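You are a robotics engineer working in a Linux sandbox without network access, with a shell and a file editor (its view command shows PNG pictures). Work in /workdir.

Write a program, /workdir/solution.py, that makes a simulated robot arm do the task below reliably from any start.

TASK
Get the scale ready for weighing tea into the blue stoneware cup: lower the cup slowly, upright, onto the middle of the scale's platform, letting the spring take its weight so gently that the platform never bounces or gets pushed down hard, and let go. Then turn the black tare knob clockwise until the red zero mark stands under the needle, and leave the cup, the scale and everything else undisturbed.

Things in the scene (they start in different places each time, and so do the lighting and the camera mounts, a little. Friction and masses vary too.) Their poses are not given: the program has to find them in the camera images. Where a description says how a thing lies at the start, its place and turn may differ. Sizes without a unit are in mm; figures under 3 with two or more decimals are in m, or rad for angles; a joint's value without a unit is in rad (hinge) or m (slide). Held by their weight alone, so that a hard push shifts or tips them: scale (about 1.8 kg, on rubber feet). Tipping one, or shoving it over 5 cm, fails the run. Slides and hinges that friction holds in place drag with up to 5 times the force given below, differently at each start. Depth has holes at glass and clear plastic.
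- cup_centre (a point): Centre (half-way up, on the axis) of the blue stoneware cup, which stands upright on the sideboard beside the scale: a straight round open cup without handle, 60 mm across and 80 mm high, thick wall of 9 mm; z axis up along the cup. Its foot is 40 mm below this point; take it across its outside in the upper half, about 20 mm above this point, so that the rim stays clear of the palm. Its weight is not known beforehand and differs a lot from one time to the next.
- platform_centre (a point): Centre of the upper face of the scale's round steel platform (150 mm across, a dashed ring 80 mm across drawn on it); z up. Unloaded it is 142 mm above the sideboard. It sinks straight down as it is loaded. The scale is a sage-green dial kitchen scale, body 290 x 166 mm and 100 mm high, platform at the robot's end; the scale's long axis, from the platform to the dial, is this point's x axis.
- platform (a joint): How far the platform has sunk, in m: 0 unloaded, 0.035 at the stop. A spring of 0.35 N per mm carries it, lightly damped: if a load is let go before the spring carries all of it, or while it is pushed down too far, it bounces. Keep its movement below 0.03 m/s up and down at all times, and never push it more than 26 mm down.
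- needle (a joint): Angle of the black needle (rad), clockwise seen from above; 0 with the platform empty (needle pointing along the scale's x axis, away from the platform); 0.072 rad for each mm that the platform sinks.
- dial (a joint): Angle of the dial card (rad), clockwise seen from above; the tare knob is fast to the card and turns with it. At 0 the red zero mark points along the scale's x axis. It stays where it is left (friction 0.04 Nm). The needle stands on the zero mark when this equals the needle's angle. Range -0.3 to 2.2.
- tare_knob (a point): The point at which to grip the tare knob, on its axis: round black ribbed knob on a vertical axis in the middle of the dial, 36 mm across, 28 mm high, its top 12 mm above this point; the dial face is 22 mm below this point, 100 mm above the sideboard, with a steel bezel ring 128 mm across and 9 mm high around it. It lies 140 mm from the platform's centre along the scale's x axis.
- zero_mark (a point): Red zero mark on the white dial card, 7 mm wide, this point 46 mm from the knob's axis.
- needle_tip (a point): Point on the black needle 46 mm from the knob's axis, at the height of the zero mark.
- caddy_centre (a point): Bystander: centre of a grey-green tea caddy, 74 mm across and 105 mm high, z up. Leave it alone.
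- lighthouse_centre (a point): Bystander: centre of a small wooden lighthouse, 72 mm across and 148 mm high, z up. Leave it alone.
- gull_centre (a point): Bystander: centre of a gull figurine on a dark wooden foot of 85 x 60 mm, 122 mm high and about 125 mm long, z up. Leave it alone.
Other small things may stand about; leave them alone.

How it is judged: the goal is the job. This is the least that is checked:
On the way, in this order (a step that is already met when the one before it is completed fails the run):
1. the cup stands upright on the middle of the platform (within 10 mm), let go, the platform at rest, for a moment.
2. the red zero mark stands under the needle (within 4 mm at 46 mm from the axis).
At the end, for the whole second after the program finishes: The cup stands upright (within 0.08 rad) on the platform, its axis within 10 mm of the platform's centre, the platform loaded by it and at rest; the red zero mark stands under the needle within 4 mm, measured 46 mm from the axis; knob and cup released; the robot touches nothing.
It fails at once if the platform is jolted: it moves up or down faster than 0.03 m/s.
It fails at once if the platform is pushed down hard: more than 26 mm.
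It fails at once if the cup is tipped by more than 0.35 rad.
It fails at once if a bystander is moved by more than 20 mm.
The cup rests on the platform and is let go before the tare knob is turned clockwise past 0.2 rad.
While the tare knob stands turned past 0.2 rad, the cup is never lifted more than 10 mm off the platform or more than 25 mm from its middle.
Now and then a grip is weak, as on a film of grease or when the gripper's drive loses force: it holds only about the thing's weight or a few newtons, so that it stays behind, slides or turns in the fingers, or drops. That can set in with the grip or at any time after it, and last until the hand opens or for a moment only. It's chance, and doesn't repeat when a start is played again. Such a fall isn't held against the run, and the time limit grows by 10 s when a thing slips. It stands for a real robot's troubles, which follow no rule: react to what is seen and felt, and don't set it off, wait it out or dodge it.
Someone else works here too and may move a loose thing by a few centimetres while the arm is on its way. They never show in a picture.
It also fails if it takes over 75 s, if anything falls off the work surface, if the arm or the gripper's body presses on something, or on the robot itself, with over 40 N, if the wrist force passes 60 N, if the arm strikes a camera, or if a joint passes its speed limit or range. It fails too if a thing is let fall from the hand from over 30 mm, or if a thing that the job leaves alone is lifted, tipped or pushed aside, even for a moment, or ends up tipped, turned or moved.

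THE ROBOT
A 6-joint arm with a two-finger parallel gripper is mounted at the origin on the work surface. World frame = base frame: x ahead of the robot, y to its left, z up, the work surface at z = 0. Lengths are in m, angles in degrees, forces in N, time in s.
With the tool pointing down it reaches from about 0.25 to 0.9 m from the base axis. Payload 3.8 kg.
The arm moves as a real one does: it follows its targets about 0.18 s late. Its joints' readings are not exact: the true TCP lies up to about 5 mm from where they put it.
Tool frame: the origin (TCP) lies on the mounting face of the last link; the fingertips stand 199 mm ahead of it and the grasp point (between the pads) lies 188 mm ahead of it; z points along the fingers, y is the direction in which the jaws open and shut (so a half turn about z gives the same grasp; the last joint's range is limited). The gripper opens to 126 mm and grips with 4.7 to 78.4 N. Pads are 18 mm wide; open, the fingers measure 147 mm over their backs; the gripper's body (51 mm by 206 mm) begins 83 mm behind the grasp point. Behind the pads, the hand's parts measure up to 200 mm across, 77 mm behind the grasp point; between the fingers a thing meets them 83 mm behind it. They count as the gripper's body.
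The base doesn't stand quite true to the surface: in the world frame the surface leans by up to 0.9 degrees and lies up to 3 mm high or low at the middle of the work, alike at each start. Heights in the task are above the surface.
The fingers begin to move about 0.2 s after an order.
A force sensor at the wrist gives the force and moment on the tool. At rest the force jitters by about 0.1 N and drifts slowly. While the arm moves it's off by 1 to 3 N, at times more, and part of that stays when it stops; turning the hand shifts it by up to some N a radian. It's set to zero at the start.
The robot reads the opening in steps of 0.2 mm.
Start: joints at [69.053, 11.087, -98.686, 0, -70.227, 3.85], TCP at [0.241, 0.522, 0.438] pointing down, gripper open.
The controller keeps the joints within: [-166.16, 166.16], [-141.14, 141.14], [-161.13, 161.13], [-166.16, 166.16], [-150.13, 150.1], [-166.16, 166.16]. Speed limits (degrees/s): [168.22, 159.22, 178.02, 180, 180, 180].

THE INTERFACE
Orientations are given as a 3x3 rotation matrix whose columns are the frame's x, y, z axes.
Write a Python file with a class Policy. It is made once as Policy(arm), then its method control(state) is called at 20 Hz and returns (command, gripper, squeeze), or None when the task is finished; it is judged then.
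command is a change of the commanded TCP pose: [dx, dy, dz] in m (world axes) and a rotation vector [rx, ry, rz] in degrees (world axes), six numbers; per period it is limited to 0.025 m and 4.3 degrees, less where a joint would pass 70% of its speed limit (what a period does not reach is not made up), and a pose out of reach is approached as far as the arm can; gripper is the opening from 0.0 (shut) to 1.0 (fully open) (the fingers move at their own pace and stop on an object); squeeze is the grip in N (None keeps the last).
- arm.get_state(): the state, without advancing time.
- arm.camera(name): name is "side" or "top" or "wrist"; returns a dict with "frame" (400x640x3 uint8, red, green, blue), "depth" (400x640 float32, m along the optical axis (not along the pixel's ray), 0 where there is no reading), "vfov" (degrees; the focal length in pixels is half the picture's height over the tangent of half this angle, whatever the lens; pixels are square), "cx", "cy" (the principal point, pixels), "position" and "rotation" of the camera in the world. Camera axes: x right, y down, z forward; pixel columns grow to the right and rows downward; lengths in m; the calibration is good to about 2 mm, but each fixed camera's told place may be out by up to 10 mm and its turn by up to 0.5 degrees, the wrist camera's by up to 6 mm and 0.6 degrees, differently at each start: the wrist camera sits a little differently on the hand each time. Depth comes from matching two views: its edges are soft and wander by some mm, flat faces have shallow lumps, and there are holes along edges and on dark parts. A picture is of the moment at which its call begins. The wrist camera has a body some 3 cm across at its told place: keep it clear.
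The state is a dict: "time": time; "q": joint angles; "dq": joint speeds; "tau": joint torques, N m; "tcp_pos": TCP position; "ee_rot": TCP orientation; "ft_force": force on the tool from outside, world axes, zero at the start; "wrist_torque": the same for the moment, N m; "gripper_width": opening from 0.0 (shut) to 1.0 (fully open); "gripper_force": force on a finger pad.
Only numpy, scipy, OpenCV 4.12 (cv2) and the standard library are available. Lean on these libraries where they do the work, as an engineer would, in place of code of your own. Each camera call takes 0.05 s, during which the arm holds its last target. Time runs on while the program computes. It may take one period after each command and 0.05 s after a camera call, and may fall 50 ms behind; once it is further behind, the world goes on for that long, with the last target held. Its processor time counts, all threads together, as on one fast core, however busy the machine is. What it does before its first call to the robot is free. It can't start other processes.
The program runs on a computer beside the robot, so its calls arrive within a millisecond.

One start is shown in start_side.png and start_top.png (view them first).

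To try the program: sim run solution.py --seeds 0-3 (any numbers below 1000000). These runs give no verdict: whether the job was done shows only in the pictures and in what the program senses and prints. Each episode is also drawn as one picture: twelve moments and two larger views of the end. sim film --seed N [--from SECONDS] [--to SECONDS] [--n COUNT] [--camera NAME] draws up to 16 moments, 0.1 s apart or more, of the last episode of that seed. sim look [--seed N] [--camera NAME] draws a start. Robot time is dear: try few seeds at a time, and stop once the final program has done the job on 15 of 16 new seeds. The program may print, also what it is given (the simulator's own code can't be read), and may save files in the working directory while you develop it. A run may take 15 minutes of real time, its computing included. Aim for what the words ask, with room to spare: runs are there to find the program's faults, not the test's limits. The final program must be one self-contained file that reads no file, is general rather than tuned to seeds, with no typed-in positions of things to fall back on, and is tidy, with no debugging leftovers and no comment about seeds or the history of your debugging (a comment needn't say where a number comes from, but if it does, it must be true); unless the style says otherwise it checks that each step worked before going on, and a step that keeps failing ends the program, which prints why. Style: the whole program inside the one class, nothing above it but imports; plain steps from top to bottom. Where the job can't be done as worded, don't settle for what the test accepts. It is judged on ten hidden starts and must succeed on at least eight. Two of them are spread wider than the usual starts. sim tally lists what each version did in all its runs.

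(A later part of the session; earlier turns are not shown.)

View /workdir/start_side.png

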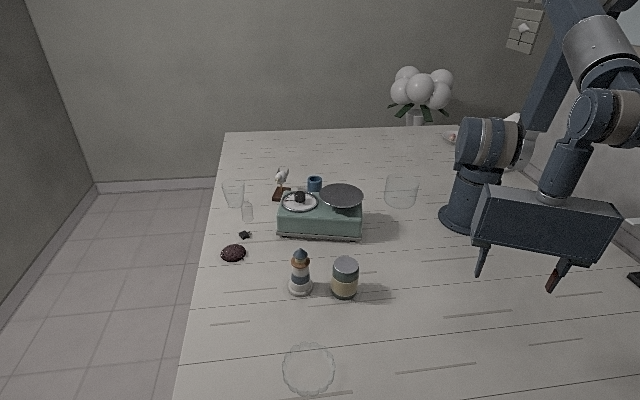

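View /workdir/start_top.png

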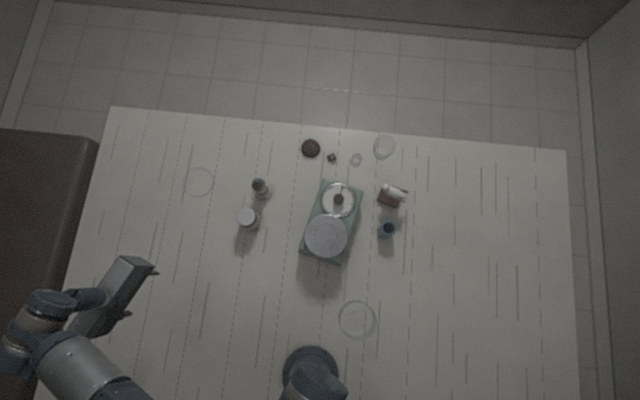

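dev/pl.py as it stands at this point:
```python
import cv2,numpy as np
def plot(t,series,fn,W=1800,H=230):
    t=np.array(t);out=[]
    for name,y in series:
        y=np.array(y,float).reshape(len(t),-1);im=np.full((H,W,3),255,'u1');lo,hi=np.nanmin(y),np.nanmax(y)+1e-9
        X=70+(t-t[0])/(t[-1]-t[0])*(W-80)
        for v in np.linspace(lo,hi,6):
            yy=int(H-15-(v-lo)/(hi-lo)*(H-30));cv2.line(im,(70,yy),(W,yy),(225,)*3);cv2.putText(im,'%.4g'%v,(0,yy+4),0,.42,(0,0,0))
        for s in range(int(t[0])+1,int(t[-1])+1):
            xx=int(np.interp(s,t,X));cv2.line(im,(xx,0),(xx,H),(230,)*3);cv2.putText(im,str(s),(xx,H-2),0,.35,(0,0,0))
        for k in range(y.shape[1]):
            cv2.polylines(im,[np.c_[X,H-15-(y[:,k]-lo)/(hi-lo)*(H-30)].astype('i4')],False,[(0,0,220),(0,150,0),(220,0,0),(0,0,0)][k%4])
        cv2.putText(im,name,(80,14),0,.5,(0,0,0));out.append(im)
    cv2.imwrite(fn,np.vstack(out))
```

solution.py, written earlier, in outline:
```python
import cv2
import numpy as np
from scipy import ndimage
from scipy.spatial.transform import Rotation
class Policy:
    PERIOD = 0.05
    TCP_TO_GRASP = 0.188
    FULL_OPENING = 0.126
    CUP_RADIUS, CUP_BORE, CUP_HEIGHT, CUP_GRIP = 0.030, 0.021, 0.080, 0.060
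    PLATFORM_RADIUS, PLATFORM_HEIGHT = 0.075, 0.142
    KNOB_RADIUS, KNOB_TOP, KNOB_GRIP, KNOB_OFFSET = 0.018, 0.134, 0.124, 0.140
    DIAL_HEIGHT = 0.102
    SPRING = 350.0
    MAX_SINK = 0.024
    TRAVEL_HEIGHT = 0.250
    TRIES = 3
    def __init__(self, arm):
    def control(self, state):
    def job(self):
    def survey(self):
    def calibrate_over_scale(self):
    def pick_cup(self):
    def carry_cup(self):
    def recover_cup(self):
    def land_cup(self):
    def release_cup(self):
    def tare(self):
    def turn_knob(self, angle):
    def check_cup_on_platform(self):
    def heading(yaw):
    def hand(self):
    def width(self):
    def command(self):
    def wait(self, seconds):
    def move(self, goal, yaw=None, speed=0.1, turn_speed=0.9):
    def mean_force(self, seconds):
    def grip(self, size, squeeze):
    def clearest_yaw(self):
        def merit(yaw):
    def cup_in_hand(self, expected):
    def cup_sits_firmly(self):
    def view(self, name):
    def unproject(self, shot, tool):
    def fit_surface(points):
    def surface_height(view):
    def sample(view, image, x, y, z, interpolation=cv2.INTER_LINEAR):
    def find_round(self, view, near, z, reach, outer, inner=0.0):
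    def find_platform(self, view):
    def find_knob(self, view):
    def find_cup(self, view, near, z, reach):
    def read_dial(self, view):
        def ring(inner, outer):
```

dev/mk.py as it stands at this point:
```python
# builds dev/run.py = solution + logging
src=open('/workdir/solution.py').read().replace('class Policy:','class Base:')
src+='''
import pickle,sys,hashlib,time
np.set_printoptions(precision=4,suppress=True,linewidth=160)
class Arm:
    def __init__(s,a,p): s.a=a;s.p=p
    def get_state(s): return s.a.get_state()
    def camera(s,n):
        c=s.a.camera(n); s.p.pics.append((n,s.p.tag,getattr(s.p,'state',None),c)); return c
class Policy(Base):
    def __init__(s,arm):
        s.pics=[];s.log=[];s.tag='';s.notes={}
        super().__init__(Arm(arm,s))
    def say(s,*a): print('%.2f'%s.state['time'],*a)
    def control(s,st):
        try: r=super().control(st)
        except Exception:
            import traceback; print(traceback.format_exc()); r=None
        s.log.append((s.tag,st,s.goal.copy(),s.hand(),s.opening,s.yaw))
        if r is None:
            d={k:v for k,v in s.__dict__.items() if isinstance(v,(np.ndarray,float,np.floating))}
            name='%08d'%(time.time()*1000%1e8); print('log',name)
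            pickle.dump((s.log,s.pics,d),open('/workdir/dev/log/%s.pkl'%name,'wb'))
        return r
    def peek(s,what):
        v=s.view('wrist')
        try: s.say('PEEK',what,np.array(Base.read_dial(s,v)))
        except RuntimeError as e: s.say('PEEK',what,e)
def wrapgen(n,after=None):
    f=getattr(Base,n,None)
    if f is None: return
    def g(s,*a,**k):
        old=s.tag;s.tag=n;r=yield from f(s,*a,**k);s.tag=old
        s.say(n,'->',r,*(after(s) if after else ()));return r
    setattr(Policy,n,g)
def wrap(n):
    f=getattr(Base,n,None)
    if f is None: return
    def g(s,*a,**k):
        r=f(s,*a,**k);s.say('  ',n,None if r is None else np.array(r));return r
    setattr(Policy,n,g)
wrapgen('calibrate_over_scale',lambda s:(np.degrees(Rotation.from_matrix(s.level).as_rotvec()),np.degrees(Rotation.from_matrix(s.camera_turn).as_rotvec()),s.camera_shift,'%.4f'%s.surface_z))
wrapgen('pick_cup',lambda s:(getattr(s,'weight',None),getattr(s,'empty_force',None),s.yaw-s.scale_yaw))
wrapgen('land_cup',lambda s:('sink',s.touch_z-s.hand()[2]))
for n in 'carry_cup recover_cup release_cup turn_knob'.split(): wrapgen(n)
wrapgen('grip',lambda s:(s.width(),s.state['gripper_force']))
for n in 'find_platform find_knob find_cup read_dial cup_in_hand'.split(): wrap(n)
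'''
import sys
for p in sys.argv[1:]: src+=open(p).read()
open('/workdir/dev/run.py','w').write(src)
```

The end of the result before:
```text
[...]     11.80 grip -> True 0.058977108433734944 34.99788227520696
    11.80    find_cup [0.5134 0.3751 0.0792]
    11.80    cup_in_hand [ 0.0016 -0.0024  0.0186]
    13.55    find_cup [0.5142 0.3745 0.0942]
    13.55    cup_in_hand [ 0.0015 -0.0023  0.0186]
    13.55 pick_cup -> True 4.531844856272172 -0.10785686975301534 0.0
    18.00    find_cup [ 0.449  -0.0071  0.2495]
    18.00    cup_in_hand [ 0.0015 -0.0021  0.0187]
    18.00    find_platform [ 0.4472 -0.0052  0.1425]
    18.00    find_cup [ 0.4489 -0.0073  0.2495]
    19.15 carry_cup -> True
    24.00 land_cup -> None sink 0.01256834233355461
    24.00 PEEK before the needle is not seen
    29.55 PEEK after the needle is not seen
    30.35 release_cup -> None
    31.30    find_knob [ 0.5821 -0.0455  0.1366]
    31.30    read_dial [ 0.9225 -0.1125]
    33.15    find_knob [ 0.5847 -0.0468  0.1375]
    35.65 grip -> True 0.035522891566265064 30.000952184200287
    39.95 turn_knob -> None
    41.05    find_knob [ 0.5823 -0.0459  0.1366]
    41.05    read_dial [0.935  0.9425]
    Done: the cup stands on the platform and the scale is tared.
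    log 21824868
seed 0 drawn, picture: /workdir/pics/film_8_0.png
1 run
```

```bash
cd /workdir; cat > dev/v5.py <<'E'
import pickle,numpy as np,sys,cv2
from pl import plot
log,pics,d=pickle.load(open('dev/log/%s.pkl'%sys.argv[1],'rb'))
a,b=float(sys.argv[2]),float(sys.argv[3])
log=[l for l in log if a<l[1]['time']<b]
g=lambda k:np.array([l[1][k] for l in log])
t=g('time');h=np.array([l[3] for l in log]);go=np.array([l[2] for l in log])
plot(t,[('z',np.c_[h[:,2],go[:,2]]),('vz',np.clip(np.gradient(h[:,2],t),-.03,.03)),('fxy',g('ft_force')[:,:2]-g('ft_force')[0,:2]),('fz',g('ft_force')[:,2]),('w',np.c_[g('gripper_width')*126,np.maximum([l[4]*1000 for l in log],g('gripper_width')*126-3)].clip(0,65)),('gf',g('gripper_force'))],'dev/b.png')
ims=[c['frame'][...,::-1].copy() for n,tag,st,c in pics]
for im,p in zip(ims,pics): cv2.putText(im,'%s %.1f'%(p[1],p[2]['time']),(5,20),0,.7,(0,255,255),2)
while len(ims)%4: ims.append(ims[0]*0)
im=np.vstack([np.hstack(ims[i:i+4]) for i in range(0,len(ims),4)])
cv2.imwrite('dev/a.png',cv2.resize(im,None,fx=.75,fy=.75,interpolation=cv2.INTER_AREA))
E
python3 dev/v5.py 21824868 9 42
```

View /workdir/dev/b.png

View /workdir/dev/a.png

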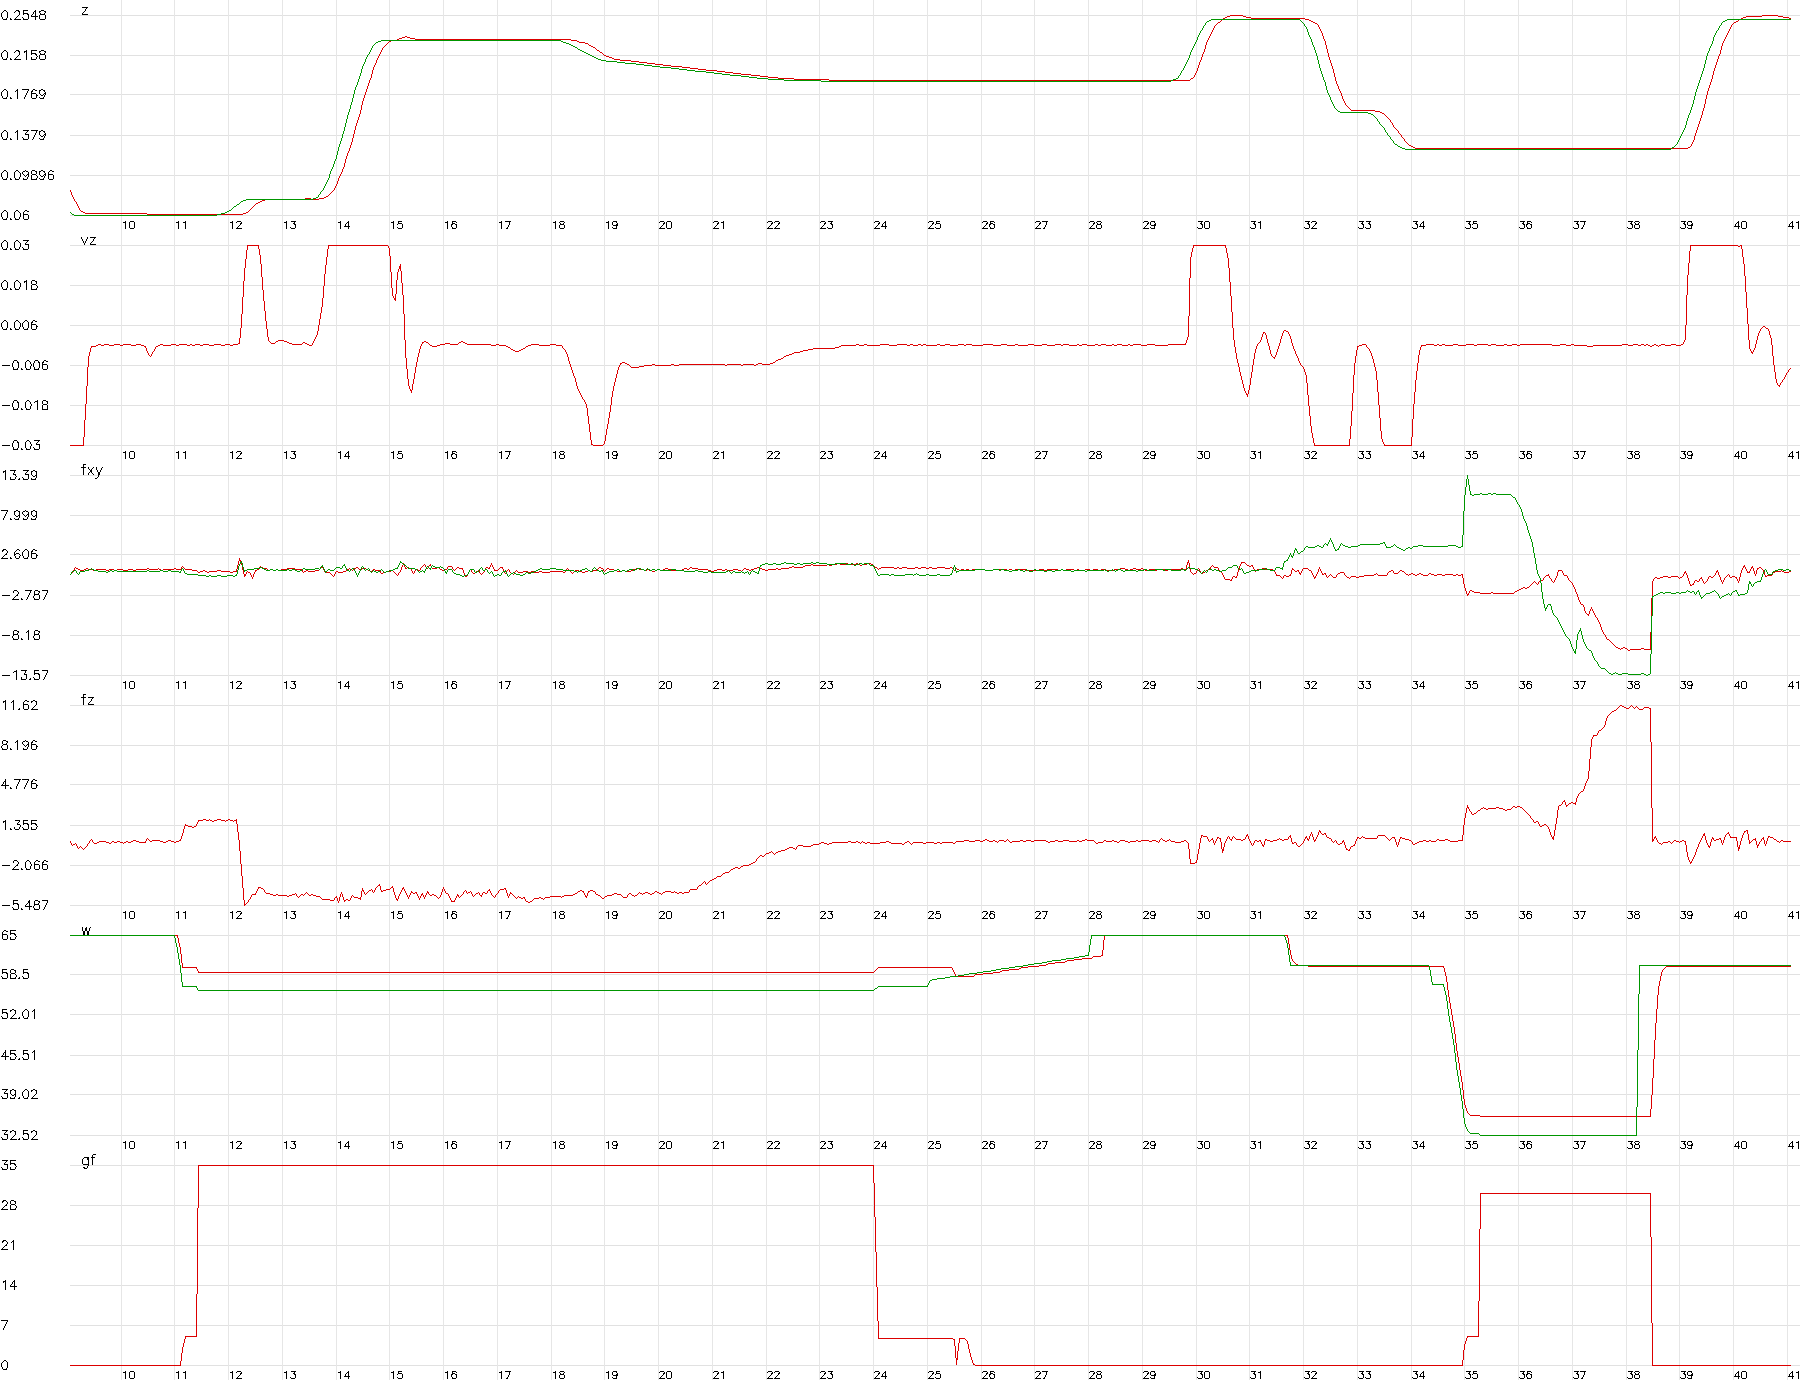

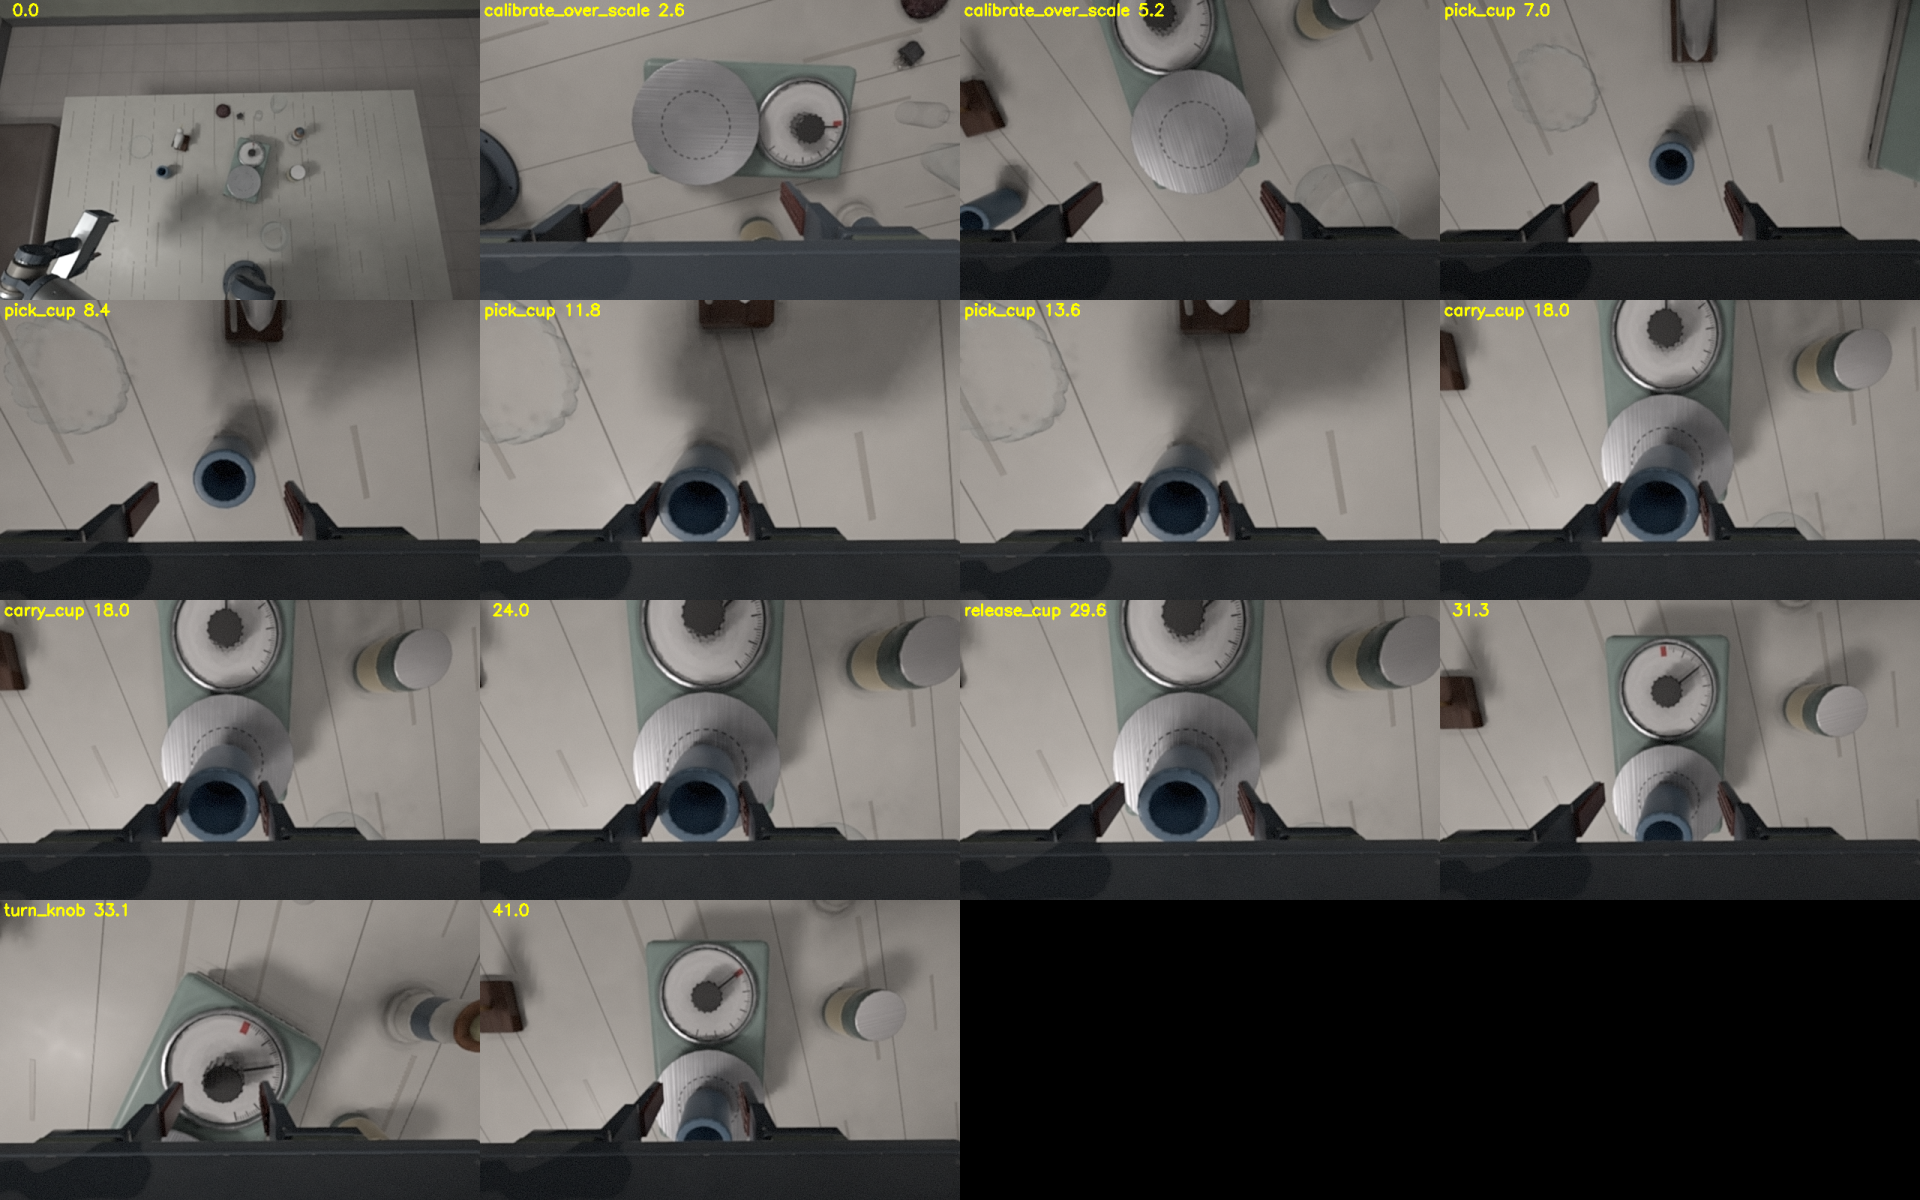

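```bash
cd /workdir; cat > dev/o1.py <<'E'
import pickle,numpy as np,sys,cv2
sys.path.insert(0,'.')
from solution import Policy
np.set_printoptions(precision=4,suppress=True,linewidth=160)
log,pics,d=pickle.load(open('dev/log/21824868.pkl','rb'))
for l in log:
    if 23.8<l[1]['time']<26.2: print('%.2f %.2f %.2f %.2f'%(l[1]['time'],l[4]*1e3,l[1]['gripper_width']*126,l[1]['gripper_force']),l[1]['ft_force'].round(2))
P=Policy.__new__(Policy);P.__dict__.update(d)
out=[]
def show(i,c,z,r):
    n,tag,st,shot=pics[i];v=P.unproject(shot,st['ee_rot'])
    f=P.find_round(v,np.array(c),z,.02,*r)
    R=max(r[0]+.012,.07 if r[0]<.02 else 0);o=np.linspace(-R,R,450);x,y=np.meshgrid(f[0]+o,f[1]-o)
    im=np.nan_to_num(P.sample(v,v['frame'],x,y,f[2])[...,::-1]*1.5).clip(0,255).astype('u1').copy()
    h=P.sample(v,v['points'][...,2],x,y,f[2],0)-f[2]
    hz=cv2.applyColorMap(np.nan_to_num((h+.015)/.02*255).clip(0,255).astype('u1'),cv2.COLORMAP_TURBO)
    for q in list(r)+([.04] if r[0]>.07 else []):
        for m in(im,hz):cv2.circle(m,(int(224.5*16),)*2,int(q/R*224.5*16),(0,255,0) if m is im else (255,255,255),1,cv2.LINE_AA,4)
    out.append(np.vstack([im,hz]))
show(1,d['platform'],.142,[.075]);show(2,d['platform'],.142,[.075]);show(7,d['platform'],.142,[.075]);show(4,d['cup'],.08,[.03,.021])
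show(5,d['cup'],.08,[.03,.021]);show(3,d['cup'],.08,[.03,.021]);show(11,d['knob'],.134,[.018]);show(12,d['knob'],.134,[.018])
cv2.imwrite('dev/a.png',np.vstack([np.hstack(out[:4]),np.hstack(out[4:])]))
E
python3 dev/o1.py
```

View /workdir/dev/a.png

```text
23.85 0.00 58.98 34.99 [ 6.07 -5.77 -0.22]
23.90 0.00 58.98 34.99 [ 6.11 -5.72 -0.14]
23.95 0.00 58.98 34.99 [ 6.12 -5.92 -0.23]
24.00 0.00 58.98 34.99 [ 5.93 -5.93 -0.19]
24.10 0.00 59.66 4.70 [ 5.4  -7.39 -0.23]
24.15 0.00 59.66 4.70 [ 5.58 -7.21 -0.15]
24.20 0.00 59.66 4.70 [ 5.6  -7.25 -0.15]
24.25 0.00 59.66 4.70 [ 5.58 -7.19 -0.05]
24.30 0.00 59.66 4.70 [ 5.61 -7.31 -0.14]
24.35 0.00 59.66 4.70 [ 5.61 -7.19 -0.25]
24.40 0.00 59.66 4.70 [ 5.54 -7.31 -0.25]
24.45 0.00 59.66 4.70 [ 5.62 -7.28 -0.21]
24.50 0.00 59.66 4.70 [ 5.54 -7.35 -0.2 ]
24.55 0.00 59.66 4.70 [ 5.68 -7.32 -0.29]
24.60 0.00 59.66 4.70 [ 5.6  -7.22 -0.16]
24.65 0.00 59.66 4.70 [ 5.44 -7.25 -0.08]
24.70 0.00 59.66 4.70 [ 5.49 -7.26 -0.31]
24.75 0.00 59.66 4.70 [ 5.48 -7.27 -0.16]
24.80 0.00 59.66 4.70 [ 5.6  -7.04 -0.15]
24.85 0.00 59.66 4.70 [ 5.47 -7.29 -0.18]
24.90 0.00 59.66 4.70 [ 5.59 -7.31 -0.16]
24.95 0.00 59.66 4.70 [ 5.64 -7.35 -0.24]
25.00 0.00 59.66 4.70 [ 5.43 -7.2  -0.16]
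25.05 57.66 59.66 4.70 [ 5.63 -7.3  -0.16]
25.10 57.73 59.66 4.70 [ 5.44 -7.39 -0.14]
25.15 57.80 59.66 4.70 [ 5.54 -7.28 -0.24]
25.20 57.86 59.66 4.70 [ 5.55 -7.25 -0.14]
25.25 57.93 59.66 4.70 [ 5.58 -7.34 -0.19]
25.30 58.00 59.66 4.70 [ 5.58 -7.28 -0.17]
25.35 58.07 59.66 4.70 [ 5.41 -7.32 -0.18]
25.40 58.13 59.66 4.70 [ 5.54 -7.37 -0.18]
25.45 58.20 59.66 4.70 [ 5.55 -7.26 -0.14]
25.50 58.27 58.98 4.47 [ 5.17 -5.97 -0.2 ]
25.55 58.34 58.29 0.11 [ 5.47 -6.87 -0.1 ]
25.60 58.41 58.29 4.70 [ 5.27 -6.72 -0.06]
25.65 58.47 58.29 4.70 [ 5.34 -6.65 -0.04]
25.70 58.54 58.29 4.70 [ 5.27 -6.67  0.05]
25.75 58.61 58.29 4.07 [ 5.29 -6.7  -0.  ]
25.80 58.68 58.29 1.71 [ 5.17 -6.63 -0.09]
25.85 58.74 58.29 0.00 [ 5.28 -6.63 -0.03]
25.90 58.81 58.52 0.00 [ 5.28 -6.51  0.05]
25.95 58.88 58.52 0.00 [ 5.3  -6.54  0.01]
26.00 58.95 58.52 0.00 [ 5.37 -6.57 -0.05]
26.05 59.02 58.75 0.00 [ 5.32 -6.58  0.04]
26.10 59.08 58.75 0.00 [ 5.25 -6.65  0.1 ]
26.15 59.15 58.75 0.00 [ 5.25 -6.69 -0.02]
```

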